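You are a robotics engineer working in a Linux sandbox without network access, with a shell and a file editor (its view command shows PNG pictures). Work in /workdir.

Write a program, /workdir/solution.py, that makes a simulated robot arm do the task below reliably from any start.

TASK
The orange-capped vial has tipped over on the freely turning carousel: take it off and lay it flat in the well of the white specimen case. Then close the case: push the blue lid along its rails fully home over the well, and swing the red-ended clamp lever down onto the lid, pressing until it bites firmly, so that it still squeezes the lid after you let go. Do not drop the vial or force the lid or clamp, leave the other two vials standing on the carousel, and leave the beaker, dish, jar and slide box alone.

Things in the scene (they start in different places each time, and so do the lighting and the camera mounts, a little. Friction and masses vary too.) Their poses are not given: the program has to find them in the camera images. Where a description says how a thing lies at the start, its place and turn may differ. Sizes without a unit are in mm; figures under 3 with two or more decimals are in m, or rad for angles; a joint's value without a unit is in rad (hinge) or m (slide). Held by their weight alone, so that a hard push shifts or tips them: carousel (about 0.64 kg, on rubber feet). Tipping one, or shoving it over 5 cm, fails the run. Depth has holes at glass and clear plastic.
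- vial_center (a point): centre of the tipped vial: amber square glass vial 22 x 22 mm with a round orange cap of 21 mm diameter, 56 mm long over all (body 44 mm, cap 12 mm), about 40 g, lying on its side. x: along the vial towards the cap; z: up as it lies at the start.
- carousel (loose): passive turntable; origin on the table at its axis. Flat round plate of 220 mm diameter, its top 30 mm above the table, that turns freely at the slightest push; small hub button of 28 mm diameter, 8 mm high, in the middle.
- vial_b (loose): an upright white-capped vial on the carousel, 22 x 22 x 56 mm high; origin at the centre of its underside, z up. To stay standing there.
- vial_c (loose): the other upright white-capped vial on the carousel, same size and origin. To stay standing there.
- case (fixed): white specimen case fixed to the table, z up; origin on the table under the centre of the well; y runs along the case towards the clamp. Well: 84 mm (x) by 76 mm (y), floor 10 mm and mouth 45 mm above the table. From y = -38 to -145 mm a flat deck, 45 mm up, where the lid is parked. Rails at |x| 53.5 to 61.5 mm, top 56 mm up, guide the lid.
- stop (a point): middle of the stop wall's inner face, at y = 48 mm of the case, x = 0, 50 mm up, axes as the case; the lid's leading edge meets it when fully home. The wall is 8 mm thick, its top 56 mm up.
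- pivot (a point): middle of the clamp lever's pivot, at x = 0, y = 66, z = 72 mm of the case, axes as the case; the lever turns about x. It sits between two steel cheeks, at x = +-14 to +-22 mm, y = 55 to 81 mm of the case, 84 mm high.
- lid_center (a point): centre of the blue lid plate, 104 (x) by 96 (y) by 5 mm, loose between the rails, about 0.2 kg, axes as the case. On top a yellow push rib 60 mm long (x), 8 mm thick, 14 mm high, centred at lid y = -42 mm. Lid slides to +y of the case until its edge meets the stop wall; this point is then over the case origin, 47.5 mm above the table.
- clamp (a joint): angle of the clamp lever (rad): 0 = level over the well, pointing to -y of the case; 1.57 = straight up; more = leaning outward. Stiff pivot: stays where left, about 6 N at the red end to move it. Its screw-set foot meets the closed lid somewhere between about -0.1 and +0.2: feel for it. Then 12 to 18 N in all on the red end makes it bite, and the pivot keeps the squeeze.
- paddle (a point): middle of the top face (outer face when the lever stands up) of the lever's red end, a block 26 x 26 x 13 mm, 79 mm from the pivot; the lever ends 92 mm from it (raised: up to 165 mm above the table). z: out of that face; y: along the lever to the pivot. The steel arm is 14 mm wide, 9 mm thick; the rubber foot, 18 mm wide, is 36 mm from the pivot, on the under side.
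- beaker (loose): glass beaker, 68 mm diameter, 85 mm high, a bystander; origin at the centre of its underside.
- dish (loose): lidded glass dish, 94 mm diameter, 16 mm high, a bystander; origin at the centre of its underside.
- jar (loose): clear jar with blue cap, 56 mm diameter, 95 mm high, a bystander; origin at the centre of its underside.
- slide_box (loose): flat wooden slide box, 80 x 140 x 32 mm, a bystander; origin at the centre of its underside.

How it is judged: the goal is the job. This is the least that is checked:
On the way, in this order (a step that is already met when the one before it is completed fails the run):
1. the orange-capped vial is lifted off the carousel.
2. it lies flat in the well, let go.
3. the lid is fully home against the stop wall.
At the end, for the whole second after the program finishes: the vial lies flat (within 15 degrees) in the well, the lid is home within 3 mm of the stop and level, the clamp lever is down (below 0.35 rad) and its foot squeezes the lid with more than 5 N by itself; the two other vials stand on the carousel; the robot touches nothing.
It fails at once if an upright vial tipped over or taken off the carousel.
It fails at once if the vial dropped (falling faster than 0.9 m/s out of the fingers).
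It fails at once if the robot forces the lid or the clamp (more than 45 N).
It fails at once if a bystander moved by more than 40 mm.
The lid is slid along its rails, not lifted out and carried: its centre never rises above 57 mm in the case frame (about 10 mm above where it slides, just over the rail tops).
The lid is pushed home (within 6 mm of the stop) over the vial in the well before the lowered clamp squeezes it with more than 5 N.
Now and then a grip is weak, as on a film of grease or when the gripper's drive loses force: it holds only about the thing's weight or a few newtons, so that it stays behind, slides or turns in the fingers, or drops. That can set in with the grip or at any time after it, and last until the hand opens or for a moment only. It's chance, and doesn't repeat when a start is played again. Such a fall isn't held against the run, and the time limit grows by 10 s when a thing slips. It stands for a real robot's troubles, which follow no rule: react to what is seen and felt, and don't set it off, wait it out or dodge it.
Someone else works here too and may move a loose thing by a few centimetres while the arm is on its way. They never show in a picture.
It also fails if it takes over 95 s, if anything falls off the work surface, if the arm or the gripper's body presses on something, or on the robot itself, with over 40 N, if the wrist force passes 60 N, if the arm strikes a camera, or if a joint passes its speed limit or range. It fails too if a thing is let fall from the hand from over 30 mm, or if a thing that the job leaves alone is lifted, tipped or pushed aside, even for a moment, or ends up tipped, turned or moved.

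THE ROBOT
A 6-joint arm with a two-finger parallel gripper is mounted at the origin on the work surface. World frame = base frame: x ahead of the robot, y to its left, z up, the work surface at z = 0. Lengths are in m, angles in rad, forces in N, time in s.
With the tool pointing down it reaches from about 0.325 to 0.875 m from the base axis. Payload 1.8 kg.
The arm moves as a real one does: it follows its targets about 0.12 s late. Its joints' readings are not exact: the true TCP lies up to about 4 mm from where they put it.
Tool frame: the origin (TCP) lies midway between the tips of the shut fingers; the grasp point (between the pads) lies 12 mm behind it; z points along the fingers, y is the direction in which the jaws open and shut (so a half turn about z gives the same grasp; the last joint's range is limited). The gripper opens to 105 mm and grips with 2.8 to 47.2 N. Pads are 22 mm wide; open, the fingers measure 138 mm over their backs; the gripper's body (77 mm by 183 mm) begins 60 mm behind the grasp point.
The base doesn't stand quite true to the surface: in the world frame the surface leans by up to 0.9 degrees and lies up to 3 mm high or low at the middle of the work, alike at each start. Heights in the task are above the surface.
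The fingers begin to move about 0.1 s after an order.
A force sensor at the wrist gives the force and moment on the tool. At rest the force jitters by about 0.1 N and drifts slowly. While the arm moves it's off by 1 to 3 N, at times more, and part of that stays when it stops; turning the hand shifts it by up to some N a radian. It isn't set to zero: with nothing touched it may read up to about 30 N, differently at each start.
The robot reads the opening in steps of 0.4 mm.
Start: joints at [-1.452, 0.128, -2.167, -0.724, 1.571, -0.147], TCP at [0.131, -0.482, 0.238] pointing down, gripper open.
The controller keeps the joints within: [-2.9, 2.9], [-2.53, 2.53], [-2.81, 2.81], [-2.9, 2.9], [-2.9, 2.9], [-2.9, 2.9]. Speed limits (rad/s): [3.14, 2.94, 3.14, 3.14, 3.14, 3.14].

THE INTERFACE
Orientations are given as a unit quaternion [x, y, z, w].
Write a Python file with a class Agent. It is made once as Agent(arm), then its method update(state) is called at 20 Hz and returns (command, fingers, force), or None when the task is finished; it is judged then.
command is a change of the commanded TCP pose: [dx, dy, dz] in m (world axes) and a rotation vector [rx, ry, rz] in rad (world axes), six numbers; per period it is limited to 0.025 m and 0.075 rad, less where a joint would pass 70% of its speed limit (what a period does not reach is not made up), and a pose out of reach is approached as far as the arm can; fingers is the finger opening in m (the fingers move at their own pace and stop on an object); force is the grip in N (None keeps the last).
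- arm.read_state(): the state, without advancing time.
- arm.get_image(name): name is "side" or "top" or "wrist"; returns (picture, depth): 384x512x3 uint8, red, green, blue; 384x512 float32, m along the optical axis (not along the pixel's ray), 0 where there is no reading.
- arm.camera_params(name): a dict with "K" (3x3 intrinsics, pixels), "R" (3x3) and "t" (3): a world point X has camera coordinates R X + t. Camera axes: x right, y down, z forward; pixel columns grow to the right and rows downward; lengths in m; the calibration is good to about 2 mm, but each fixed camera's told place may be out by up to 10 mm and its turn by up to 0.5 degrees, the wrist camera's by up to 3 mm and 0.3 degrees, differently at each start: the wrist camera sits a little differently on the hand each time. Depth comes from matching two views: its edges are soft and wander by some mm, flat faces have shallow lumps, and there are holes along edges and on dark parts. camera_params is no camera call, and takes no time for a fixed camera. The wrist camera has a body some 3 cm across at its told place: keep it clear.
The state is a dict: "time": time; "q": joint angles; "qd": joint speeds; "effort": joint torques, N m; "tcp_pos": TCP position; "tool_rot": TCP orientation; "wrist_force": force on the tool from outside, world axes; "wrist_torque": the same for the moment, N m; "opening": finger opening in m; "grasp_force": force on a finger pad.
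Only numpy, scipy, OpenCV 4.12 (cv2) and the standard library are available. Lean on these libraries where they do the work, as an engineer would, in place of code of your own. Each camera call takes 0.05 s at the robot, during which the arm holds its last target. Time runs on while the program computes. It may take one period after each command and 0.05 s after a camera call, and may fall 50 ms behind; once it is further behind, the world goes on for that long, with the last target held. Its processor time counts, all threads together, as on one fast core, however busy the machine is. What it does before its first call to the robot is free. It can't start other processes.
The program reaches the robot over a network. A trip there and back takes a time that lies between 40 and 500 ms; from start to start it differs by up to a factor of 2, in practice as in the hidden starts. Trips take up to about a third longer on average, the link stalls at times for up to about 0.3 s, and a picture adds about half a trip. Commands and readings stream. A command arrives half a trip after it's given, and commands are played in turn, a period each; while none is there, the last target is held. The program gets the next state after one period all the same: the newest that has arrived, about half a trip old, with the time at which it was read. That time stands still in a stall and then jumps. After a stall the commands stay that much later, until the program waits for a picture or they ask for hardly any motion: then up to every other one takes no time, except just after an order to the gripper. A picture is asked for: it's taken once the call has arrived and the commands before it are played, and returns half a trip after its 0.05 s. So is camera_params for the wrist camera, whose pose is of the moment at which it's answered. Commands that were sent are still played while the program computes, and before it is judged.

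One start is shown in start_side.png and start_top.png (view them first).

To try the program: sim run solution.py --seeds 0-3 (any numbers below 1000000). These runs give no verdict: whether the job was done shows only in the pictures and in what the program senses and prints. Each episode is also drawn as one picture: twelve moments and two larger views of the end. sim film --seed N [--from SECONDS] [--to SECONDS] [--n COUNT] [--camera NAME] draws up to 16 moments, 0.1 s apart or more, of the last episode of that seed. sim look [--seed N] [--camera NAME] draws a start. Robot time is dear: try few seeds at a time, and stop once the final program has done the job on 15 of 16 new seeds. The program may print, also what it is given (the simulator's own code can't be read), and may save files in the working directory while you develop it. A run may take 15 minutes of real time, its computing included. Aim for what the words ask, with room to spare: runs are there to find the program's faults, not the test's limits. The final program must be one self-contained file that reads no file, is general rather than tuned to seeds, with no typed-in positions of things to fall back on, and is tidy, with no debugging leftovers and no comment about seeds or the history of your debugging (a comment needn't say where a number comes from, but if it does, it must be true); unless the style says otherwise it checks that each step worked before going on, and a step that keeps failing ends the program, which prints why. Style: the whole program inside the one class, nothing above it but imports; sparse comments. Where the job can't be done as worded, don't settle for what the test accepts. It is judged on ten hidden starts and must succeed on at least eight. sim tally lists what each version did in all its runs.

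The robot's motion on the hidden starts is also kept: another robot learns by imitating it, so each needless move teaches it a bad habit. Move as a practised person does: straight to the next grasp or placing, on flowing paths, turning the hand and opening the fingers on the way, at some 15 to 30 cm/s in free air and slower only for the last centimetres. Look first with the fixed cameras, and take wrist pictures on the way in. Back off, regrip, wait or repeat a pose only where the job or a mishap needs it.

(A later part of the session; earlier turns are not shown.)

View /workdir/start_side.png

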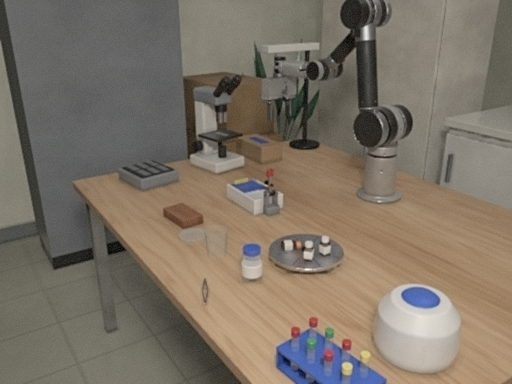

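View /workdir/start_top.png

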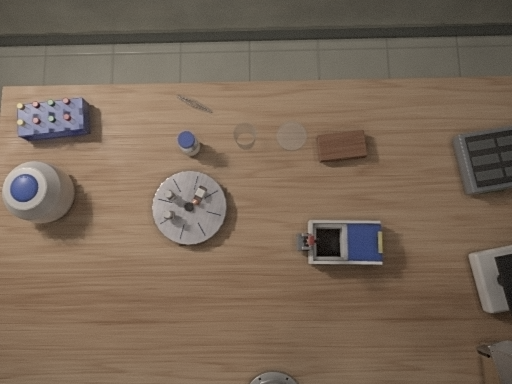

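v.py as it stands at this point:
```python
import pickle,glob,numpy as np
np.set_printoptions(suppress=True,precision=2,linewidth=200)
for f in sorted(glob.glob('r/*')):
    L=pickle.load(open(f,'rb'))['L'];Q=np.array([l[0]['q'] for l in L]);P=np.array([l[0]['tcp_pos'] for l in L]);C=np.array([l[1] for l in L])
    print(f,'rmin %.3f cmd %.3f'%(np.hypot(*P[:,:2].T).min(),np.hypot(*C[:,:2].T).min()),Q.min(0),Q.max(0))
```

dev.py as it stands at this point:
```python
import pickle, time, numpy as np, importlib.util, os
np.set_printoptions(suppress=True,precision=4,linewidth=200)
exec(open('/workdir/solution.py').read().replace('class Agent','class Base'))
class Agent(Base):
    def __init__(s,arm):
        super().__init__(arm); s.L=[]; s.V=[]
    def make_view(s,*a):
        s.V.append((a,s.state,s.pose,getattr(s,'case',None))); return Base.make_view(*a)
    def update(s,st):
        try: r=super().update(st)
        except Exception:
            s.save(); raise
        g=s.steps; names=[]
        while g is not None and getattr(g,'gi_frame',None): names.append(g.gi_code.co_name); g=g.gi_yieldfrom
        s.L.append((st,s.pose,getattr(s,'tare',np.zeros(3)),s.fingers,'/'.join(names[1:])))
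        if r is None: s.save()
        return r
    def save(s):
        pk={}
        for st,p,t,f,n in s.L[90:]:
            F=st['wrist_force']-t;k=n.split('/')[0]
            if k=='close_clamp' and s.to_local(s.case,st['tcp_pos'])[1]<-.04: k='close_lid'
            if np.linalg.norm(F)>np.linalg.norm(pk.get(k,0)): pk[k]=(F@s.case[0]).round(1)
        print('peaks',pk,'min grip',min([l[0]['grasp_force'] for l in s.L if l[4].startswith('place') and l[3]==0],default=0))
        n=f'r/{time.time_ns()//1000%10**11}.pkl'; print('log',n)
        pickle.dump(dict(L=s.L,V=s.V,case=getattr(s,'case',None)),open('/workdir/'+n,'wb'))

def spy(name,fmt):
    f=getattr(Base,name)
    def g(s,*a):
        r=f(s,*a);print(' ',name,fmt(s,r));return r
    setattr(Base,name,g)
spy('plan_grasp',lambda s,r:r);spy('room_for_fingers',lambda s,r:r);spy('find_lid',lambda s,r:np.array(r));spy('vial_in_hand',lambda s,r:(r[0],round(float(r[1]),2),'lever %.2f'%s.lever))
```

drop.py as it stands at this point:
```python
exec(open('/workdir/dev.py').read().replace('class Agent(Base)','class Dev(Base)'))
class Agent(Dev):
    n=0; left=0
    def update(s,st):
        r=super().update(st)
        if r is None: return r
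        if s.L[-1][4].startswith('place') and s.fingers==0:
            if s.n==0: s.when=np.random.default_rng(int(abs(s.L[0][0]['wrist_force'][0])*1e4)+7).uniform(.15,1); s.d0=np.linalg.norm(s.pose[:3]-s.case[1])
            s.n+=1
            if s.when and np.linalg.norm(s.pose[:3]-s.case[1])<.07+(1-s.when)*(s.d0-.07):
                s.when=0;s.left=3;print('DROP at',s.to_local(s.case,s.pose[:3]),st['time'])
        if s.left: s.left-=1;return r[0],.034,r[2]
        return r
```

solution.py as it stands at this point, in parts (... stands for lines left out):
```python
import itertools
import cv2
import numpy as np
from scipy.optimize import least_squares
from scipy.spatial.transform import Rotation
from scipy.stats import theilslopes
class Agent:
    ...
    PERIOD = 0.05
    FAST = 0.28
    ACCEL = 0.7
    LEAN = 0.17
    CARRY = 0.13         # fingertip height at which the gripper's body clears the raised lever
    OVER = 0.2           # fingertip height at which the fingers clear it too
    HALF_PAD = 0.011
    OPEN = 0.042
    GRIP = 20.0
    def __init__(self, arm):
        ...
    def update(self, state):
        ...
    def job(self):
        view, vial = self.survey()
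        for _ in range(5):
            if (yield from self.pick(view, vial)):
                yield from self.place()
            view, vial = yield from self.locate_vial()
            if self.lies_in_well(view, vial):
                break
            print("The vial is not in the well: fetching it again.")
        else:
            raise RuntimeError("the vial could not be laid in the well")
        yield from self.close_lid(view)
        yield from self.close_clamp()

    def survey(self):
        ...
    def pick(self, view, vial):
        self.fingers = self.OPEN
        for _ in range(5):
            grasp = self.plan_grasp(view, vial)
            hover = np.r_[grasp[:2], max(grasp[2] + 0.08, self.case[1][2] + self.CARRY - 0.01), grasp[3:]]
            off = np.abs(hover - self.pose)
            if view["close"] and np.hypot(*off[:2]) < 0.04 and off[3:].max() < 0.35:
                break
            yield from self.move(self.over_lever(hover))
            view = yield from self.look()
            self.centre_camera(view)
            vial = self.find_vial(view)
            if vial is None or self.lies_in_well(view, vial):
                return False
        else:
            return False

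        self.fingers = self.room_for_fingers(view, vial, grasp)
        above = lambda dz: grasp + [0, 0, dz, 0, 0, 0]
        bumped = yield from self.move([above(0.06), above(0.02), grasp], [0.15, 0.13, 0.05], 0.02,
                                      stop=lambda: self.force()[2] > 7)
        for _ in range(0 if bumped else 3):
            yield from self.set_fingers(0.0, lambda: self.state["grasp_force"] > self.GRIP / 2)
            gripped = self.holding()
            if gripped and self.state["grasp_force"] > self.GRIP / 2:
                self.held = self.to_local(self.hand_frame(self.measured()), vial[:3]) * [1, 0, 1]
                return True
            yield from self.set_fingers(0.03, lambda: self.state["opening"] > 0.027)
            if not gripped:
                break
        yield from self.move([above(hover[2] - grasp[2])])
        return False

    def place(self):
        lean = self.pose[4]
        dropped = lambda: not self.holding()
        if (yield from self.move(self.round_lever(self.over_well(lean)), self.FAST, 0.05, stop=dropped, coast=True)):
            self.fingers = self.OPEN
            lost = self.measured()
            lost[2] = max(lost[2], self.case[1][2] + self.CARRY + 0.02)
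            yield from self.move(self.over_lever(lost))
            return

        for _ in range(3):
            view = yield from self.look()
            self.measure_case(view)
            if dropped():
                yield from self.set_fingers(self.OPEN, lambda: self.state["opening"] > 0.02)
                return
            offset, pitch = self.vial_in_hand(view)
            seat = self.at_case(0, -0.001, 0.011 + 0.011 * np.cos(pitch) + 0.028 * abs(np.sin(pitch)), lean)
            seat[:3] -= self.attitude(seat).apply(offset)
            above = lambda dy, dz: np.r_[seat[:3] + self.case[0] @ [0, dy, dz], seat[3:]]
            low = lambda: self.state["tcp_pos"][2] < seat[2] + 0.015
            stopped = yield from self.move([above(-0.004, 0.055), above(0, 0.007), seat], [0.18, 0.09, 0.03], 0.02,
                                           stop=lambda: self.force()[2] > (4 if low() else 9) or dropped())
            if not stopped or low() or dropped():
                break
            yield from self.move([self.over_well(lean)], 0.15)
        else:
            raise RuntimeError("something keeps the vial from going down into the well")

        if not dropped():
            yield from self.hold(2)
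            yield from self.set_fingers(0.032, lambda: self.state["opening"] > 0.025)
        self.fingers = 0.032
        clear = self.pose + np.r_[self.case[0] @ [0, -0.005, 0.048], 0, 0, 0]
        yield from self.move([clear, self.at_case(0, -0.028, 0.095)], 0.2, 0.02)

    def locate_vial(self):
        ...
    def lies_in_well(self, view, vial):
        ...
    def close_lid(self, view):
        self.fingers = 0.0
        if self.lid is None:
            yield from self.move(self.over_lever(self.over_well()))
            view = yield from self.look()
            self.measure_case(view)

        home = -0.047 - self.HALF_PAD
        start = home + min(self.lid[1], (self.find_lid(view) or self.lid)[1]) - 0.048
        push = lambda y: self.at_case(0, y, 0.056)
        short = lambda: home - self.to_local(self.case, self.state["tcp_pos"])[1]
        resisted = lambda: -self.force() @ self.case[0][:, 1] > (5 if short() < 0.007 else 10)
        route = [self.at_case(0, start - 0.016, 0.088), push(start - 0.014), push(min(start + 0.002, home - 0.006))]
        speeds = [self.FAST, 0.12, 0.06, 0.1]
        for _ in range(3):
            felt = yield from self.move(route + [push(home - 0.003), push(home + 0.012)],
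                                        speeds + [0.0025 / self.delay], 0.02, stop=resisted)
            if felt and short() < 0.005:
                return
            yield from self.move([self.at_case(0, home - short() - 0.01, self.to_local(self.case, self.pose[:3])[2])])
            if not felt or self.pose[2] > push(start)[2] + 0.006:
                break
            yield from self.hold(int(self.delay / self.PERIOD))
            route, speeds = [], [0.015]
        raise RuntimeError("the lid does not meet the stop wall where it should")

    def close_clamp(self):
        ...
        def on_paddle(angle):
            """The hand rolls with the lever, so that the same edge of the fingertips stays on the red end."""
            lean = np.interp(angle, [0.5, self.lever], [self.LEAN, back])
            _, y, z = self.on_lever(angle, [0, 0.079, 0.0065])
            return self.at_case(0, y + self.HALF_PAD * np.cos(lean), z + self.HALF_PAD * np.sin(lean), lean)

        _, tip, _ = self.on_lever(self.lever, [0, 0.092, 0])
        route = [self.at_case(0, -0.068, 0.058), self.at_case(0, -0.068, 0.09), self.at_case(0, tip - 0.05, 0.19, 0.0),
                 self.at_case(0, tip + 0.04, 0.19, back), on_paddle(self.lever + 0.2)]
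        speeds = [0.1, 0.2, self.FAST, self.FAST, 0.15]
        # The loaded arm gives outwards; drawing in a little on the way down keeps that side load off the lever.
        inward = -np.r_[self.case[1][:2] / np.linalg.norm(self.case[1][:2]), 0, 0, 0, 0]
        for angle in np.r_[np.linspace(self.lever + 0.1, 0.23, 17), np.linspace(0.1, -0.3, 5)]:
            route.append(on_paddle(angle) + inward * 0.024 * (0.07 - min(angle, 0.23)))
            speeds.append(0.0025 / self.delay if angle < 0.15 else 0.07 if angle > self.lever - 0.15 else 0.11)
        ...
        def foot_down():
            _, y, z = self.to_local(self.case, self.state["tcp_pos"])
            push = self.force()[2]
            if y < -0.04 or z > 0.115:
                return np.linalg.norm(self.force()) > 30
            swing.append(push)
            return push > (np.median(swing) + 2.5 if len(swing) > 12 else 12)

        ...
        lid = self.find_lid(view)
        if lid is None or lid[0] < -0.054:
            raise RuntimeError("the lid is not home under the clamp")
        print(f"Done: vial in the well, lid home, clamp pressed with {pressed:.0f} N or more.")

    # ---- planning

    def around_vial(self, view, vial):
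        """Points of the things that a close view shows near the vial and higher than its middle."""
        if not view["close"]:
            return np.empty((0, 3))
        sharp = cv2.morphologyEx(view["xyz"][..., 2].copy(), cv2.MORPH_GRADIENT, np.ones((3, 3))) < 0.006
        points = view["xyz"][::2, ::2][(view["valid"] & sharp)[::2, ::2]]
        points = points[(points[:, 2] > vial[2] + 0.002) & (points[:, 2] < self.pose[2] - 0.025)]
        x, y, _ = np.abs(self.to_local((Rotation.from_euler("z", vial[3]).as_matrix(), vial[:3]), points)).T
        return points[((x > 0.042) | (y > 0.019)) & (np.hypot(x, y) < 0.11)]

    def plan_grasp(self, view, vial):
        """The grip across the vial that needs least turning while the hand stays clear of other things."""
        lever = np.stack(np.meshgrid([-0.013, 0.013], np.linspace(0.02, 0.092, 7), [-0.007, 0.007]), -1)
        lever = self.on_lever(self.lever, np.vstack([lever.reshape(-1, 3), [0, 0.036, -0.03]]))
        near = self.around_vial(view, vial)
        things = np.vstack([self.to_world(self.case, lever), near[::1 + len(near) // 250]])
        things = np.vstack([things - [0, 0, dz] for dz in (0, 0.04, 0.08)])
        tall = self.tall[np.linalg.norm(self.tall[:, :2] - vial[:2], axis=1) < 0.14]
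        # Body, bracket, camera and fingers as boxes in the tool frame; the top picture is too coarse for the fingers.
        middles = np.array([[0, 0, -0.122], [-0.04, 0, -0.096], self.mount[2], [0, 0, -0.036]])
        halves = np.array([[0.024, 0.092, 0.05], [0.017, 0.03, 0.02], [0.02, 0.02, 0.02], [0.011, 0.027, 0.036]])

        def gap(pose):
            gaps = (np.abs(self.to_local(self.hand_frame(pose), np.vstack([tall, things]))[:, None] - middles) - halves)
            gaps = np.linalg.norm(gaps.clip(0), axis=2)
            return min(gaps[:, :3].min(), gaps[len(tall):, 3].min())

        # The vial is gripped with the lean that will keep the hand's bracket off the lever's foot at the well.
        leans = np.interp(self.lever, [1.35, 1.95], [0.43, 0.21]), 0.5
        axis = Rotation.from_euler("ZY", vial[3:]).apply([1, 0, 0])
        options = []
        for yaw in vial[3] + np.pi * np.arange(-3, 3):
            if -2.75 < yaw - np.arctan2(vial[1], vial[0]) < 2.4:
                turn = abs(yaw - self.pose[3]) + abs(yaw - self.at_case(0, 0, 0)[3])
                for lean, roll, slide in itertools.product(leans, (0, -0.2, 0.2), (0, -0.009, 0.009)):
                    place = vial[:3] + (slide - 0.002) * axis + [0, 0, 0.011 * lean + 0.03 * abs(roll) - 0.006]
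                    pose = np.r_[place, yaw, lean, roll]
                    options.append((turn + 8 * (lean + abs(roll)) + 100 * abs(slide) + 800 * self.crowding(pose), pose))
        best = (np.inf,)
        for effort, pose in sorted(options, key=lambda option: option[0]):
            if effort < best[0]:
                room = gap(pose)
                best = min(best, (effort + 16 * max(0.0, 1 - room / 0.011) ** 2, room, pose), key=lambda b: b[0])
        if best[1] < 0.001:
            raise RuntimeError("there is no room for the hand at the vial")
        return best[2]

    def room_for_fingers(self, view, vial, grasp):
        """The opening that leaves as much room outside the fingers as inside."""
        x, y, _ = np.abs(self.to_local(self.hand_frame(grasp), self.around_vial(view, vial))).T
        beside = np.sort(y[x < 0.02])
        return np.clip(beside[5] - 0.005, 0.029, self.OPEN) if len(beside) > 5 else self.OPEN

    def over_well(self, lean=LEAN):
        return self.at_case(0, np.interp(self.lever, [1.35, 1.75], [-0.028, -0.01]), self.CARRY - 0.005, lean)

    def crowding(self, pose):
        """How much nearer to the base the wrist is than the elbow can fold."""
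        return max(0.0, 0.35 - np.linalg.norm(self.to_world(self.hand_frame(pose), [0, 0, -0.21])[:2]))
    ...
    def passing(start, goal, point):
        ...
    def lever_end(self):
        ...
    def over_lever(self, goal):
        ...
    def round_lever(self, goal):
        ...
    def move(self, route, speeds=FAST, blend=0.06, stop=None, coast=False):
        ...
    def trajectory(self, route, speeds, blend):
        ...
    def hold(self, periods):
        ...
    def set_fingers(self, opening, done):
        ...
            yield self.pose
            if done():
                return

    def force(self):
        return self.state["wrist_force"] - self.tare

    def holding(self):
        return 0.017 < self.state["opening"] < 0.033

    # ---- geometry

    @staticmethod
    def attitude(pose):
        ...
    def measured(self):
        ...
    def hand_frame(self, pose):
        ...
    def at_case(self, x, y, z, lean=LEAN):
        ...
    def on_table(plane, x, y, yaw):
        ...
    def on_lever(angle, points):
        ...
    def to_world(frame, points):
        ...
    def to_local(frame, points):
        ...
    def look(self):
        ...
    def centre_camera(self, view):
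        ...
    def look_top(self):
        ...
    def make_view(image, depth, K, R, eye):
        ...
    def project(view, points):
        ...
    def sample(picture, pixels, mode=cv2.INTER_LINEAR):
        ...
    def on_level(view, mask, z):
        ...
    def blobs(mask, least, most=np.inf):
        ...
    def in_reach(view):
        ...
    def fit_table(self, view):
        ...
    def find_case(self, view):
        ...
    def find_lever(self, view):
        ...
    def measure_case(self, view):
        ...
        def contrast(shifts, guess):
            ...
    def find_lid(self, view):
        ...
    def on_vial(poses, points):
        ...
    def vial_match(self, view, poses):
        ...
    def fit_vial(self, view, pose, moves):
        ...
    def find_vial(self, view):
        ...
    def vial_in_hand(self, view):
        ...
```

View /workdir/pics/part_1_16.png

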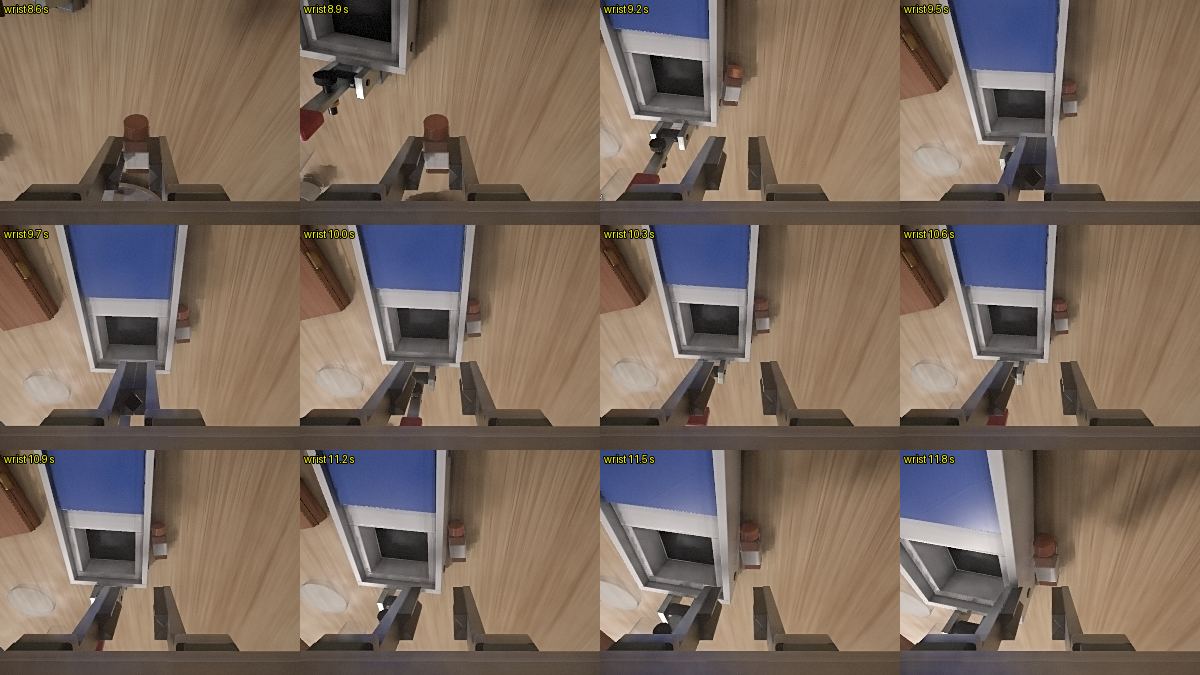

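```bash
cd /workdir; python3 - <<'E'
s=open('solution.py').read()
def between(a,b,new):
    global s
    i=s.index(a);j=s.index(b,i);s=s[:i]+new+s[j:]
def rep(a,b):
    global s
    assert a in s,a
    s=s.replace(a,b)
rep("def around_vial(self, view, vial):","def around_vial(self, view, vial, least=0.002):")
rep('near the vial and higher than its middle."""','near the vial, at least this far above its middle."""')
rep("vial[2] + 0.002) &","vial[2] + least) &")
between("    def room_for_fingers","    def over_well",'''    def fit_fingers(self, view, vial, grasp):
        """The opening that leaves as much room outside the fingers as inside, and the rise that clears the hub."""
        hand = self.hand_frame(grasp)
        x, y, _ = np.abs(self.to_local(hand, self.around_vial(view, vial))).T
        beside = np.sort(y[x < 0.02])
        opening = np.clip(beside[5] - 0.005, 0.029, self.OPEN) if len(beside) > 5 else self.OPEN
        x, y, z = self.to_local(hand, self.around_vial(view, vial, -0.007)).T
        under = np.sort(z[(np.abs(x) < 0.014) & (np.abs(y) < opening / 2 + 0.017)])
        return opening, np.clip(0.003 - under[3], 0, 0.008) if len(under) > 6 else 0.0

''')
rep("        self.fingers = self.room_for_fingers(view, vial, grasp)\n","        self.fingers, rise = self.fit_fingers(view, vial, grasp)\n        grasp[2] += rise\n")
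rep("[0.011, 0.027, 0.036]","[0.011, 0.031, 0.036]")
rep("for dz in (0, 0.04, 0.08)]","for dz in np.linspace(0, 0.08, 6)]")
rep("near[::1 + len(near) // 250]","near[::1 + len(near) // 400]")
rep("0.0025 / self.delay if angle","0.0022 / self.delay if angle");rep("np.median(swing) + 2.5","np.median(swing) + 2.2")
between("    def place(self)","        for _ in range(3):\n            view",'''    def carry(self):
        """Brings the vial over the well; if it is lost, leaves the open hand above the place and returns False."""
        start, goal = self.pose, self.over_well(self.pose[4])
        slack = lambda: self.state["grasp_force"] < self.GRIP / 4 and self.state["tcp_pos"][2] < start[2] + 0.02
        for watch in (lambda: self.dropped() or slack(), self.dropped):
            if not (yield from self.move(self.round_lever(goal), self.FAST, 0.05, stop=watch, coast=True)):
                return True
            above = self.measured()
            above[2] = max(above[2], self.case[1][2] + self.CARRY)
            if self.dropped():
                self.fingers = self.OPEN
            yield from self.move([above])
            if self.dropped():
                yield from self.set_fingers(self.OPEN, lambda: self.state["opening"] > 0.01)
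                return False
        return False

    def place(self):
        lean = self.pose[4]
''')
s=s.replace("if dropped():","if self.dropped():").replace("or dropped()","or self.dropped()").replace("not dropped()","not self.dropped()")
rep('''    def holding(self):
        return 0.017 < self.state["opening"] < 0.033''','''    def dropped(self):
        return not 0.017 < self.state["opening"] < 0.033''')
rep("gripped = self.holding()","gripped = not self.dropped()")
rep("if (yield from self.pick(view, vial)):","if (yield from self.pick(view, vial)) and (yield from self.carry()):")
open('solution.py','w').write(s)
d=open('dev.py').read().replace('room_for_fingers','fit_fingers').replace("l[4].startswith('place')","l[4].startswith(('place','carry'))");open('dev.py','w').write(d)
d=open('drop.py').read().replace("startswith('place')","startswith(('place','carry'))");open('drop.py','w').write(d)
E
grep -n "holding" solution.py; cat > v.py <<'E'
import pickle,glob,numpy as np,time
from solution import Agent
np.set_printoptions(suppress=True,precision=3,linewidth=200)
for f in sorted(glob.glob('r/*')):
    d=pickle.load(open(f,'rb'));A=Agent(None);a=d['V'][0][0];v=A.make_view(*a);A.case=A.find_case(v);A.lever=A.find_lever(v);A.mount=(0,0,np.array([.075,.011,-.152]))
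    A.tall=v["xyz"][A.in_reach(v) & (v["xyz"][..., 2] > A.case[1][2] + 0.075)][::3]
    for a,st,pose,case in d['V'][1:]:
        v=A.make_view(*a);A.state=st;A.pose=pose
        if not v['close']: continue
        p=A.find_vial(v)
        if p is None or A.lies_in_well(v,p): continue
        t=time.time()
        try: g=A.plan_grasp(v,p);print(f,g,g[:3]-p[:3],np.array(A.fit_fingers(v,p,g)),round(time.time()-t,3))
        except RuntimeError as e: print(f,e,p)
E
python3 v.py
```

```text
r/21678471922.pkl [ 0.549  0.155  0.041 -2.044  0.272  0.   ] [-0.001 -0.002 -0.003] [0.042 0.   ] 0.005
r/21925099410.pkl [ 0.557  0.346  0.04  -1.937  0.21   0.   ] [-0.001 -0.002 -0.004] [0.042 0.   ] 0.005
r/21934273935.pkl [ 0.387  0.199  0.039 -1.963  0.331  0.   ] [-0.001 -0.002 -0.002] [0.042 0.   ] 0.005
r/21938273212.pkl [ 0.521  0.307  0.039 -0.966  0.228  0.   ] [ 0.001 -0.002 -0.003] [0.042 0.   ] 0.005
r/21938273212.pkl [ 0.519  0.307  0.04  -0.976  0.228  0.   ] [ 0.001 -0.002 -0.003] [0.042 0.   ] 0.005
r/21939045892.pkl [ 0.548  0.155  0.04  -2.044  0.272  0.   ] [-0.001 -0.002 -0.003] [0.042 0.   ] 0.005
r/22027471329.pkl [ 0.567  0.212  0.038 -0.028  0.265  0.   ] [ 0.002 -0.    -0.003] [0.042 0.   ] 0.005
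r/22028109244.pkl [ 0.65   0.125  0.036 -2.517  0.287  0.   ] [ 0.002  0.001 -0.003] [0.042 0.   ] 0.005
r/22030165931.pkl [ 0.521  0.307  0.039 -0.966  0.228  0.   ] [ 0.001 -0.002 -0.003] [0.042 0.   ] 0.005
r/22031905659.pkl [ 0.397  0.188  0.041 -0.416  0.243  0.   ] [-0.002  0.001 -0.003] [0.042 0.   ] 0.006
r/22050281282.pkl [ 0.522  0.086  0.04  -0.137  0.397  0.   ] [-0.002  0.    -0.002] [0.042 0.   ] 0.005
r/22056397891.pkl [ 0.485  0.201  0.041 -0.661  0.404  0.   ] [ 0.002 -0.001 -0.002] [0.042 0.   ] 0.006
r/22165966127.pkl [ 0.522  0.086  0.04  -0.136  0.397  0.   ] [-0.002  0.    -0.002] [0.042 0.   ] 0.006
r/22168007092.pkl [ 0.485  0.2    0.042 -0.653  0.404  0.   ] [ 0.002 -0.001 -0.002] [0.042 0.   ] 0.005
r/22169815960.pkl [0.355 0.282 0.041 1.028 0.221 0.   ] [-0.001 -0.002 -0.003] [0.042 0.   ] 0.005
r/22169815960.pkl [ 0.413  0.108  0.01  -1.63   0.221  0.   ] [-0.    -0.002 -0.003] [0.042 0.   ] 0.007
r/22169815960.pkl [ 0.411  0.105  0.009 -1.63   0.221  0.   ] [-0.    -0.002 -0.004] [0.042 0.   ] 0.005
r/22169815960.pkl there is no room for the hand at the vial [ 0.48  -0.267  0.039 -2.975  0.007]
r/22171743206.pkl [ 0.476  0.318  0.037 -2.041  0.287  0.   ] [ 0.001  0.002 -0.003] [0.042 0.   ] 0.005
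r/22171743206.pkl [ 0.586  0.047  0.011 -2.512  0.287  0.2  ] [-0.006 -0.004  0.003] [0.042 0.   ] 0.01
r/22171743206.pkl [ 0.589  0.045  0.012 -2.525  0.287  0.2  ] [-0.006 -0.004  0.003] [0.042 0.   ] 0.01
r/22177278081.pkl [ 0.653  0.177  0.038 -2.075  0.324  0.   ] [ 0.001  0.002 -0.002] [0.042 0.   ] 0.005
r/22177278081.pkl there is no room for the hand at the vial [ 0.512 -0.031  0.01  -2.384  0.028]
r/22193998294.pkl [0.548 0.246 0.041 0.487 0.375 0.   ] [ 0.01   0.005 -0.002] [0.036 0.   ] 0.006
r/22193998294.pkl there is no room for the hand at the vial [ 0.628 -0.088  0.04  -3.323 -0.029]
r/22493418233.pkl [ 0.47   0.345  0.041 -1.09   0.25   0.   ] [-0.001  0.002 -0.003] [0.042 0.   ] 0.005
r/22493418233.pkl [ 0.469  0.344  0.042 -1.098  0.25   0.   ] [-0.001  0.002 -0.003] [0.042 0.   ] 0.005
r/22497633363.pkl [0.46  0.123 0.04  1.459 0.272 0.   ] [ 0.001  0.011 -0.003] [0.042 0.   ] 0.012
r/22497633363.pkl [0.455 0.122 0.04  1.466 0.272 0.   ] [ 0.001  0.011 -0.003] [0.042 0.   ] 0.006
r/22497633363.pkl there is no room for the hand at the vial [ 0.476 -0.073  0.04  -2.911 -0.001]
r/22498544568.pkl [ 0.488  0.287  0.04  -2.192  0.243  0.   ] [ 0.001  0.002 -0.003] [0.042 0.006] 0.005
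r/22498544568.pkl [ 0.488  0.283  0.04  -2.205  0.243  0.   ] [ 0.001  0.002 -0.003] [0.042 0.006] 0.005
r/22530819537.pkl [0.57  0.233 0.039 0.156 0.243 0.   ] [-0.002 -0.    -0.003] [0.042 0.   ] 0.004
r/22530819537.pkl [ 0.317 -0.153  0.007 -1.703  0.243  0.   ] [ 0.     0.002 -0.003] [0.042 0.   ] 0.006
r/22530819537.pkl [ 0.318 -0.152  0.008 -1.694  0.243  0.   ] [ 0.     0.002 -0.003] [0.042 0.   ] 0.005
r/22535007634.pkl [ 0.497  0.267  0.042 -0.603  0.214  0.   ] [-0.002  0.001 -0.004] [0.042 0.   ] 0.005
r/22535007634.pkl [ 0.518  0.063  0.008 -1.485  0.214  0.   ] [-0.001  0.011 -0.004] [0.036 0.   ] 0.007
r/22535007634.pkl [ 0.52   0.052  0.015 -1.478  0.214  0.2  ] [-0.     0.002  0.002] [0.04 0.  ] 0.008
r/22542219343.pkl [ 0.564  0.238  0.04  -1.599  0.214  0.   ] [-0.    -0.002 -0.004] [0.042 0.   ] 0.005
r/22542219343.pkl [ 0.564  0.238  0.04  -1.604  0.214  0.   ] [-0.    -0.002 -0.004] [0.042 0.   ] 0.005
r/22542219343.pkl [ 0.564  0.239  0.04  -1.612  0.214  0.   ] [-0.    -0.002 -0.004] [0.042 0.   ] 0.005
```

```bash
cd /workdir; python3 - <<'E'
import pickle,numpy as np
from solution import Agent
for f in ('22169815960','22193998294','22497633363'):
    d=pickle.load(open(f'r/{f}.pkl','rb'));A=Agent(None)
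    for i,(a,*_) in enumerate(d['V']):
        v=A.make_view(*a);p=A.find_vial(v);print(f,i,len(d['V']),None if p is None else (p.round(3),A.vial_match(v,p[None]).round(2)))
E
sim run dev.py --seeds 15 | cut -c1-330; sim run dev.py --seeds 12 | cut -c1-330;  sim run dev.py --seeds 7-8 | cut -c1-330; sed -n '/# ---- motion/,$p' solution.py
```

```text
22169815960 0 7 (array([0.371, 0.286, 0.048, 1.037, 0.   ]), array([0.84]))
22169815960 1 7 (array([0.356, 0.283, 0.045, 1.028, 0.043]), array([0.85]))
22169815960 2 7 (array([0.413, 0.11 , 0.013, 1.512, 0.05 ]), array([0.85]))
22169815960 3 7 (array([0.411, 0.107, 0.013, 1.511, 0.028]), array([0.84]))
22169815960 4 7 None
22169815960 5 7 (array([ 0.455, -0.275,  0.022,  1.745,  0.005]), array([0.81]))
22169815960 6 7 (array([ 0.48 , -0.267,  0.039, -2.975,  0.007]), array([0.61]))
22193998294 0 5 (array([ 0.541,  0.244,  0.049, -2.655,  0.   ]), array([0.77]))
22193998294 1 5 (array([ 0.538,  0.241,  0.043, -2.654, -0.024]), array([0.79]))
22193998294 2 5 None
22193998294 3 5 (array([ 0.586, -0.091,  0.021,  0.321,  0.111]), array([0.81]))
22193998294 4 5 (array([ 0.628, -0.088,  0.04 , -3.323, -0.029]), array([0.61]))
22497633363 0 6 (array([ 0.457,  0.118,  0.048, -1.698,  0.   ]), array([0.77]))
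22497633363 1 6 (array([ 0.458,  0.112,  0.043, -1.682,  0.008]), array([0.83]))
22497633363 2 6 (array([ 0.454,  0.111,  0.042, -1.675,  0.025]), array([0.81]))
22497633363 3 6 None
22497633363 4 6 (array([ 0.448, -0.082,  0.022,  1.826, -0.008]), array([0.81]))
22497633363 5 6 (array([ 4.760e-01, -7.300e-02,  4.000e-02, -2.911e+00, -1.000e-03]), array([0.6]))
seed 15: ran (27.72 s, 0.07 s of it while the program computed)
  peaks (forces smoothed over 0.04 s; joint_speed as a share of its limit): {'wrist_N': 17.01, 'joint_speed': 0.32}
  printed:
      plan_grasp [ 0.4912  0.2923  0.0372 -2.1884  0.243   0.    ]
      plan_grasp [ 0.4877  0.2861  0.0402 -2.1989  0.243   0.    ]
      fit_fingers (0.042, np.float64(0.006039120409163035))
      find_lid [-0.1227 -0.0628]
      vial_in_hand (array([0.0022, 0.    , 0.0015]), 0.0, 'lever 1.86')
      find_lid [-0.1438 -0.0645]
      find_lid [-0.049   0.0506]
    Done: vial in the well, lid home, clamp pressed with 14 N or more.
    peaks {'pick': array([-0.7,  0.5, -1. ]), 'carry': array([-2.4, -0.3, -2.7]), 'place': array([ 0. , -0.1,  4.9]), 'locate_vial': array([0.5, 0.2, 1.7]), 'close_lid': array([ -4.9, -14.7,   4.1]), 'close_clamp': array([ 0.6,  0.2, 17. ]), '': array([-0.4, -0.5, -0.9])} min grip 19.993859231472015
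    log r/22649927381.pkl
seed 15 drawn, picture: /workdir/pics/film_46_15.png
1 run
seed 12: ran (27.57 s, 0.07 s of it while the program computed)
  peaks (forces smoothed over 0.04 s; joint_speed as a share of its limit): {'wrist_N': 13.84, 'joint_speed': 0.31}
  printed:
      plan_grasp [0.5426 0.2445 0.0469 0.4865 0.375  0.    ]
      plan_grasp [0.5401 0.2421 0.0416 0.4865 0.375  0.    ]
      fit_fingers (np.float64(0.03520310186251256), 0.0)
      find_lid [-0.119  -0.0608]
      vial_in_hand (array([-0.003 ,  0.    , -0.0012]), -0.0, 'lever 1.50')
      find_lid [-0.1445 -0.0608]
      find_lid [-0.0491  0.0483]
    Done: vial in the well, lid home, clamp pressed with 14 N or more.
    peaks {'pick': array([0.7, 0.8, 1.5]), 'carry': array([-1.9,  2.4, -1.1]), 'place': array([-1.9,  1.7, -0.9]), 'locate_vial': array([-0.6, -1.3,  1.3]), 'close_lid': array([ -1. , -11.7,   0.4]), 'close_clamp': array([ 1.6,  1.4, 14.1]), '': array([0.1, 0. , 0.7])} min grip 19.92936283349991
    log r/22676670714.pkl
seed 12 drawn, picture: /workdir/pics/film_47_12.png
1 run
seed 7: ran (24.48 s, 0.08 s of it while the program computed)
  peaks (forces smoothed over 0.04 s; joint_speed as a share of its limit): {'wrist_N': 18.97, 'joint_speed': 0.28}
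  printed:
      plan_grasp [ 0.5244  0.0824  0.0373 -0.1276  0.397   0.    ]
      plan_grasp [ 0.5208  0.0864  0.0398 -0.1374  0.397   0.    ]
      fit_fingers (0.042, 0.0)
      find_lid [-0.13  -0.045]
      vial_in_hand (array([ 0.0013,  0.    , -0.0032]), -0.02, 'lever 1.44')
      find_lid [-0.1405 -0.0446]
      find_lid [-0.0502  0.0486]
    Done: vial in the well, lid home, clamp pressed with 14 N or more.
    peaks {'pick': array([ 0.4, -0.7, -0. ]), 'carry': array([ 3.4, -3.2, -0. ]), 'place': array([ 2.5, -2.6, -0.5]), 'locate_vial': array([-0.8,  0.4,  0.4]), 'close_lid': array([ -2.6, -13.1,  -0.1]), 'close_clamp': array([-0.7,  3.6, 19. ]), '': array([0.4, 0.4, 1.2])} min grip 19.975837469100952
    log r/22701347627.pkl
seed 8: ran (28.37 s, 0.08 s of it while the program computed)
  peaks (forces smoothed over 0.04 s; joint_speed as a share of its limit): {'wrist_N': 19.08, 'joint_speed': 0.23}
  printed:
      plan_grasp [ 0.4891  0.1949  0.0429 -0.6615  0.4043  0.    ]
      plan_grasp [ 0.4849  0.2006  0.0423 -0.661   0.4043  0.    ]
      fit_fingers (0.042, 0.0)
      find_lid [-0.1366 -0.0577]
      vial_in_hand (array([-0.0024, -0.    ,  0.0002]), -0.0, 'lever 1.42')
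      find_lid [-0.144  -0.0574]
      find_lid [-0.049   0.0465]
    Done: vial in the well, lid home, clamp pressed with 15 N or more.
    peaks {'pick': array([0.6, 0.5, 0.2]), 'carry': array([-4.4,  2. , -0.4]), 'place': array([-4. ,  1.7,  0.5]), 'locate_vial': array([0.4, 0.3, 1.3]), 'close_lid': array([ -1.4, -10.9,   0.7]), 'close_clamp': array([-0.8, -0.3, 19.7]), '': array([1.2, 0.6, 1.1])} min grip 19.85617697238922
    log r/22705324184.pkl
seed 7 drawn, picture: /workdir/pics/film_49_7.png
seed 8 drawn, picture: /workdir/pics/film_49_8.png
2 run
    # ---- motion

    def move(self, route, speeds=FAST, blend=0.06, stop=None, coast=False):
        """Follows the route with rounded corners; returns True if `stop` cut it short."""
        for pose in self.trajectory(route, speeds, blend):
            step = pose - self.pose
            # While feeling for a contact, let the commands held up by a stalled link drain first.
            while stop and self.backlog > 0 and np.abs(step).max() < 0.0006 and not stop():
                self.backlog -= 0.5
                yield self.pose
            if stop and stop():
                for share in (0.8, 0.6, 0.4, 0.2) if coast else ():
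                    yield self.pose + share * step
                return True
            yield pose
        return False

    def trajectory(self, route, speeds, blend):
        scale = np.array([1, 1, 1, 0.22, 0.22, 0.22])
        corners = np.array([self.pose, *route]) * scale
        legs = np.diff(corners, axis=0)
        lengths = np.linalg.norm(legs, axis=1) + 1e-9
        cuts = np.r_[0, np.minimum(blend, 0.5 * np.minimum(lengths[:-1], lengths[1:])), 0]
        speeds = np.broadcast_to(speeds, len(legs))
        path, limit = [], []
        for i, leg in enumerate(legs / lengths[:, None]):
            a, b = corners[i] + cuts[i] * leg, corners[i + 1] - cuts[i + 1] * leg
            count = int(np.linalg.norm(b - a) / 0.001 + 0.9)
            path += list(np.linspace(a, b, count, endpoint=False))
            limit += [speeds[i]] * count
            if i + 1 < len(legs):
                c = corners[i + 1] + cuts[i + 1] * legs[i + 1] / lengths[i + 1]
                for u in np.linspace(0, 1, 2 + int(cuts[i + 1] / 0.0005), endpoint=False):
                    path.append((1 - u) ** 2 * b + 2 * u * (1 - u) * corners[i + 1] + u * u * c)
                    limit.append(speeds[i + int(u >= 0.5)])
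        if len(path) < 3:
            return [corners[-1] / scale]
        path = np.array(path + [corners[-1]])
        ds = np.linalg.norm(np.diff(path, axis=0), axis=1) + 1e-9
        bend = np.linalg.norm(np.diff(np.diff(path, axis=0) / ds[:, None], axis=0), axis=1) / ds[1:]
        square = np.r_[0, np.minimum(np.square(limit[1:]), 1.5 * self.ACCEL / (bend + 1e-6)), 0]
        ramp = 2 * self.ACCEL * np.r_[0, np.cumsum(ds)]
        square = np.minimum(np.minimum.accumulate(square - ramp) + ramp,
                            np.minimum.accumulate((square + ramp)[::-1])[::-1] - ramp)
        speed = np.sqrt(square.clip(0))
        times = np.r_[0, np.cumsum(2 * ds / (speed[1:] + speed[:-1] + 1e-9))]
        ticks = np.arange(0, times[-1] + 2 * self.PERIOD, self.PERIOD)
        poses = [np.column_stack([np.interp(ticks + shift, times, axis) for axis in path.T])
                 for shift in (-self.PERIOD, 0, self.PERIOD)]
        return np.mean(poses, axis=0) / scale

    def hold(self, periods):
        for _ in range(periods):
            yield self.pose

    def set_fingers(self, opening, done):
        self.fingers = opening
        for _ in range(int((self.delay + 0.6) / self.PERIOD + self.backlog)):
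            yield self.pose
            if done():
                return

    def force(self):
        return self.state["wrist_force"] - self.tare

    def dropped(self):
        return not 0.017 < self.state["opening"] < 0.033

    # ---- geometry

    @staticmethod
    def attitude(pose):
        return Rotation.from_euler("ZYX", [pose[3], pose[4], np.pi + pose[5]])

    def measured(self):
        yaw, lean, roll = Rotation.from_quat(self.state["tool_rot"]).as_euler("ZYX")
        if self.pose is not None:
            yaw += 2 * np.pi * round((self.pose[3] - yaw) / (2 * np.pi))
        return np.r_[self.state["tcp_pos"], yaw, lean, roll % (2 * np.pi) - np.pi]

    def hand_frame(self, pose):
        return self.attitude(pose).as_matrix(), pose[:3]

    def at_case(self, x, y, z, lean=LEAN):
        """Hand pose at a point of the case, jaws across it and the camera away from the lever."""
        along = self.case[0][:, 1]
        return np.r_[self.to_world(self.case, [x, y, z]), np.arctan2(-along[1], -along[0]), lean, 0.0]

    @staticmethod
    def on_table(plane, x, y, yaw):
        z = np.array([-plane[0], -plane[1], 1.0]) / np.linalg.norm([plane[0], plane[1], 1.0])
        side = np.cross(z, [np.cos(yaw), np.sin(yaw), 0.0])
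        side /= np.linalg.norm(side)
        return np.column_stack([np.cross(side, z), side, z]), np.array([x, y, plane @ [x, y, 1]])

    @staticmethod
    def on_lever(angle, points):
        """Case coordinates of points given as (across, out from the pivot, out of the top face)."""
        c, s = np.cos(angle), np.sin(angle)
        return np.asarray(points) @ np.array([[1, 0, 0], [0, -c, s], [0, s, c]]) + [0, 0.066, 0.072]

    @staticmethod
    def to_world(frame, points):
        return np.asarray(points) @ frame[0].T + frame[1]

    @staticmethod
    def to_local(frame, points):
        return (np.asarray(points) - frame[1]) @ frame[0]

    # ---- pictures

    def look(self):
        """Wrist picture with the hand at rest, where the force is also zeroed."""
        yield from self.hold(3)
        asked = self.state["time"]
        image, depth = self.arm.get_image("wrist")
        self.state = self.arm.read_state()
        self.delay = min(self.delay, 0.17 + max(0.1, (self.state["time"] - asked - 0.05) / 1.5))
        self.tare, self.backlog = self.state["wrist_force"], 0.0
        pose = self.measured()
        if np.abs(pose - self.pose)[:3].max() > 0.006 or np.abs(pose - self.pose)[3:].max() > 0.06:
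            self.pose = pose
        hand = self.hand_frame(pose)
        K, R, eye = self.mount
        return self.make_view(image, depth, K, R @ hand[0].T, self.to_world(hand, eye))

    def centre_camera(self, view):
        """The open fingers are symmetric about the tool axis, which shows the camera's sideways error."""
        hand = self.hand_frame(self.measured())
        _, y, z = self.to_local(hand, view["xyz"][::2][view["valid"][::2]]).T
        y = y[(z > -0.075) & (z < -0.052) & (np.abs(y) < 0.045)]
        if min((y > 0).sum(), (y < 0).sum()) > 50:
            error = np.clip((np.percentile(y[y > 0], 30) + np.percentile(y[y < 0], 70)) / 2, -0.004, 0.004)
            self.mount[2][1] -= error
            view["eye"] -= error * hand[0][:, 1]
            view["xyz"] -= error * hand[0][:, 1]

    def look_top(self):
        camera = self.arm.camera_params("top")
        image, depth = self.arm.get_image("top")
        return self.make_view(image, depth, camera["K"], camera["R"], -camera["R"].T @ camera["t"])

    @staticmethod
    def make_view(image, depth, K, R, eye):
        v, u = np.indices(depth.shape, dtype=np.float32)
        rays = cv2.transform(np.dstack([u, v, np.ones_like(u)]), R.T @ np.linalg.inv(K))
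        red, green, blue = cv2.split(cv2.log(cv2.GaussianBlur(image.astype(np.float32), (3, 3), 0.6) + 8))
        ruddy = red - 2 * green + blue
        return dict(K=K, R=R, eye=eye, close=eye[2] < 0.6, rays=rays, valid=depth > 0, hole=(depth == 0).astype(np.float32),
                    xyz=rays * depth[..., None] + eye.astype(np.float32),
                    light=(red + green + blue) / 3, warm=red - blue, ruddy=ruddy - np.median(ruddy[::6, ::6]))

    @staticmethod
    def project(view, points):
        p = (points - view["eye"]) @ (view["K"] @ view["R"]).T
        return p[..., :2] / p[..., 2:]

    @staticmethod
    def sample(picture, pixels, mode=cv2.INTER_LINEAR):
        grid = pixels.reshape(-1, pixels.shape[-2], 2).astype(np.float32)
        return cv2.remap(picture, grid, None, mode, borderMode=cv2.BORDER_REPLICATE).reshape(pixels.shape[:-1])

    @staticmethod
    def on_level(view, mask, z):
        rays = view["rays"][mask]
        return view["eye"] + rays * (z - view["eye"][2]) / rays[:, 2:]

    @staticmethod
    def blobs(mask, least, most=np.inf):
        _, labels, stats, _ = cv2.connectedComponentsWithStats(mask.astype(np.uint8))
        areas = stats[:, cv2.CC_STAT_AREA]
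        return [labels == i for i in np.argsort(-areas) if i and least <= areas[i] <= most][:8]

    @staticmethod
    def in_reach(view):
        x, y, z = view["xyz"].transpose(2, 0, 1)
        return view["valid"] & (x > 0.2) & (x * x + y * y < 0.87 ** 2) & (z > -0.03) & (z < 0.19)

    def fit_table(self, view):
        points = view["xyz"][::4, ::4][self.in_reach(view)[::4, ::4]]
        terms = np.column_stack([points[:, :2], np.ones(len(points))])
        plane = np.array([0.0, 0.0, np.percentile(points[:, 2], 25)])
        for band in (0.012, 0.007, 0.005):
            near = np.abs(terms @ plane - points[:, 2]) < band
            plane = np.linalg.lstsq(terms[near], points[near, 2], rcond=None)[0]
        return plane

    def find_case(self, view):
        """Rough case frame from the blue lid and the black floor of the well."""
        plane, reach = self.fit_table(view), self.in_reach(view)
        height = view["xyz"] @ [-plane[0], -plane[1], 1] - plane[2]
        shade = np.median(view["light"][reach]) - view["light"]
        wells = []
        for dark in (shade > 0.65, (shade > 0.35) & (np.abs(view["warm"]) < 0.25)):
            wells += self.blobs(cv2.morphologyEx(dark.astype(np.uint8), cv2.MORPH_OPEN, np.ones((7, 7))), 200, 1200)
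        for lid in self.blobs(reach & (view["warm"] < -0.15) & (np.abs(height - 0.05) < 0.02), 400):
            floor = plane @ np.r_[np.median(view["xyz"][lid], axis=0)[:2], 1]
            lid = self.on_level(view, lid, floor + 0.05).mean(axis=0)
            for well in wells:
                well = self.on_level(view, well, floor + 0.028).mean(axis=0)
                dx, dy, _ = well - lid
                if 0.06 < np.hypot(dx, dy) < 0.13:
                    return self.on_table(plane, well[0], well[1], np.arctan2(-dx, dy))
        raise RuntimeError("the case is not in the top picture")

    def find_lever(self, view):
        angles = np.arange(-0.3, 2.4, 0.02)
        block = np.stack(np.meshgrid([-0.009, 0, 0.009], [0.07, 0.079, 0.088], [-0.004, 0.004]), -1).reshape(-1, 3)
        pixels = self.project(view, self.to_world(self.case, [self.on_lever(a, block) for a in angles]))
        red = self.sample(view["ruddy"] * (view["warm"] > 0.2), pixels).mean(axis=1)
        if red.max() < 0.12:
            raise RuntimeError("the lever's red end is not in the picture")
        return angles[red.argmax()]

    def measure_case(self, view):
        """Fits the rails and the near rim of the well to the edges in a wrist picture."""
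        plane = self.fit_table(view)
        edges = []
        for s in (-1, 1):
            edges += [((0, -38, 45), (28 * s, -38, 45), (0, -1, 0)),
                      ((61.5 * s, -140, 56), (61.5 * s, 20, 56), (s, 0, 0)),
                      ((40 * s, 56, 56), (59 * s, 56, 56), (0, 1, 0)),
                      ((55.5 * s, -145, 56), (59.5 * s, -145, 56), (0, -1, 0))]
        points = np.vstack([np.linspace(a, b, 10) for a, b, _ in edges]) / 1000
        across = np.repeat([edge[2] for edge in edges], 10, axis=0).astype(float)
        rim = points[:, 2] < 0.05

        def contrast(shifts, guess):
            frame, sides = self.on_table(plane, *guess), []
            for k in (0.0015, -0.0015):
                pixels = self.project(view, self.to_world(frame, points + shifts + k * across))
                sides.append(np.where(rim, 0.3 * self.sample(view["light"], pixels),
                                      self.sample(view["warm"], pixels).clip(0)))
            return (sides[0] - sides[1]).clip(0, 0.3)

        rough = np.r_[self.case[1][:2], np.arctan2(self.case[0][1, 0], self.case[0][0, 0])]
        shifts = np.stack(np.meshgrid(*[np.arange(-0.032, 0.033, 0.002)] * 2, [0.0]), -1).reshape(-1, 1, 3)
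        turned = [rough + [0, 0, turn] for turn in np.linspace(-0.05, 0.05, 5)]
        scores = np.array([contrast(shifts, guess).sum(axis=1) for guess in turned])
        i, j = np.unravel_index(scores.argmax(), scores.shape)
        guess = np.r_[self.to_world(self.on_table(plane, *turned[i]), shifts[j, 0])[:2], turned[i][2]]

        steps = np.linspace(-0.004, 0.004, 33)
        response = contrast(steps[:, None, None] * across, guess)
        seen = response.max(axis=0) > 0.1
        weight = (response - 0.6 * response.max(axis=0)).clip(0) + 1e-9
        found = points + (steps @ weight / weight.sum(axis=0))[:, None] * across
        found = self.to_world(self.on_table(plane, *guess), found)
        misfit = lambda p: ((self.to_local(self.on_table(plane, *p), found) - points) * across).sum(axis=1)[seen]
        if seen.sum() < 25:
            raise RuntimeError("the case's edges are not in the wrist picture")
        fit = least_squares(misfit, guess, loss="soft_l1", f_scale=0.0005, x_scale=[1, 1, 10])
        self.case = self.on_table(plane, *fit.x)
        self.lid = self.find_lid(view)
        if self.lid is None:
            raise RuntimeError("the lid is not in the wrist picture")

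    def find_lid(self, view):
        """Where the blue of the lid begins and ends along the case, or None."""
        blue = view["warm"] < -0.15
        x, y, _ = self.to_local(self.case, self.on_level(view, blue, self.case[1][2] + 0.05)).T
        z = self.to_local(self.case, view["xyz"][blue])[:, 2]
        y = np.sort(y[(np.abs(np.abs(x) - 0.038) < 0.008) & (np.abs(y + 0.06) < 0.12) & (np.abs(z - 0.05) < 0.008)])
        return (y[30], y[-30]) if len(y) > 300 else None

    @staticmethod
    def on_vial(poses, points):
        axes = Rotation.from_euler("ZY", poses[:, 3:]).as_matrix()
        return points @ axes.transpose(0, 2, 1) + poses[:, None, :3]

    def vial_match(self, view, poses):
        """Correlation of the picture with the cap, glass, label and glass bands of vials in these poses."""
        x, y = (a.ravel() for a in np.meshgrid(np.arange(-27, 28, 2.0), [-10, -5, 0, 5, 10]))
        cap, label = x > 16, (x > -20) & (x < 6)
        y = np.where(cap, 0.85 * y, y)
        skin = np.column_stack([x, y, np.where(cap, np.sqrt(10.5 ** 2 - y * y), 11)]) / 1000
        pixels = self.project(view, self.on_vial(poses, skin))
        dot = power = norm = 0
        for name, gain, on_cap, on_glass in (("light", 1, -0.3, -0.85), ("warm", 1.5, 0.6, 0.4),
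                                             ("ruddy", 3, 0.2, 0.1), ("hole", 0.6, 0.0, 1.0)):
            model = gain * np.select([cap, label], [on_cap, 0.0], on_glass)
            model -= model.mean()
            seen = gain * self.sample(view[name], pixels)
            seen -= seen.mean(axis=1, keepdims=True)
            dot, power, norm = dot + seen @ model, power + (seen * seen).sum(axis=1), norm + model @ model
        return dot / np.sqrt((power + 0.02 * len(x)) * norm)

    def fit_vial(self, view, pose, moves):
        """Climbs the match in shrinking steps along the given moves; height and pitch come from the label's depth."""
        grid = np.stack(np.meshgrid(*[[0, -1, 1, -2, 2]] * len(moves)), -1).reshape(-1, len(moves)) @ moves
        label = np.stack(np.meshgrid(np.linspace(-0.015, 0.001, 9), np.linspace(-0.006, 0.006, 5), [0.011]), -1)
        label = label.reshape(-1, 3)
        for size in (1, 0.6, 0.4, 0.25, 0.12):
            pixels = self.project(view, self.on_vial(pose[None], label)[0]).round().astype(int)
            u, v = pixels.clip(0, np.array(view["valid"].shape[::-1]) - 1).T
            seen = view["xyz"][v, u][view["valid"][v, u]]
            if size < 1 and len(seen) > 20:
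                axes = Rotation.from_euler("ZY", pose[3:]).as_matrix()
                x, _, z = self.to_local((axes, pose[:3]), seen).T
                slope = theilslopes(z, x)[0] if view["close"] else 0.0
                rise = np.clip(np.median(z - slope * x) - 0.011, -0.015, 0.015)
                ray = pose[:3] - view["eye"]
                pose = pose + np.r_[ray * rise / min(ray @ axes[:, 2], -0.05), 0, -np.clip(slope, -0.5, 0.5)]
            scores = self.vial_match(view, pose + size * grid)
            pose = pose + size * grid[scores.argmax()]
        return scores.max(), pose

    def find_vial(self, view):
        """Pose of the vial where it lies, or None."""
        orange = self.in_reach(view) & (view["ruddy"] > 0.07) & (view["warm"] > 0.22) & (view["xyz"][..., 2] < 0.095)
        area = (view["eye"][2] / view["K"][0, 0]) ** 2
        yaws = np.linspace(-np.pi, np.pi, 36, endpoint=False)
        guesses = []
        for blob in self.blobs(orange, 4e-5 / area, 2e-3 / area):
            top = np.percentile(view["xyz"][blob][:, 2], 70)
            cap = self.on_level(view, blob, top).mean(axis=0)
            poses = np.column_stack([cap[0] - 0.021 * np.cos(yaws), cap[1] - 0.021 * np.sin(yaws),
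                                     np.full(36, top - 0.009), yaws, np.zeros(36)])
            poses = np.vstack([poses + [dx, dy, 0, 0, 0] for dx in (-0.004, 0, 0.004) for dy in (-0.004, 0, 0.004)])
            scores = self.vial_match(view, poses)
            guesses.append((scores.max(), poses[scores.argmax()]))
        guesses.sort(key=lambda guess: -guess[0])
        moves = np.diag([0.002, 0.002, 0, 0.07, 0])[[0, 1, 3]]
        score, pose = max((self.fit_vial(view, pose, moves) for _, pose in guesses[:2]),
                          key=lambda fit: fit[0], default=(0, None))
        return pose if score > 0.6 else None

    def vial_in_hand(self, view):
        """Centre of the held vial in the tool frame, and its pitch: it may have slid or turned."""
        hand, yaw = self.hand_frame(self.measured()), self.pose[3]
        centre = self.to_world(hand, self.held)
        poses = np.array([[centre[0] + dx * np.cos(yaw), centre[1] + dx * np.sin(yaw), centre[2] + dz, yaw + flip, pitch]
                          for dx in np.linspace(-0.012, 0.012, 7) for dz in (0, -0.007, -0.014)
                          for flip in (0, np.pi) for pitch in np.linspace(-1.0, 1.0, 11)])
        moves = np.array([[0.002 * np.cos(yaw), 0.002 * np.sin(yaw), 0, 0, 0]])
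        score, pose = self.fit_vial(view, poses[self.vial_match(view, poses).argmax()], moves)
        return (self.to_local(hand, pose[:3]) * [1, 0, 1], pose[4]) if score > 0.5 else (self.held, 0.0)
```

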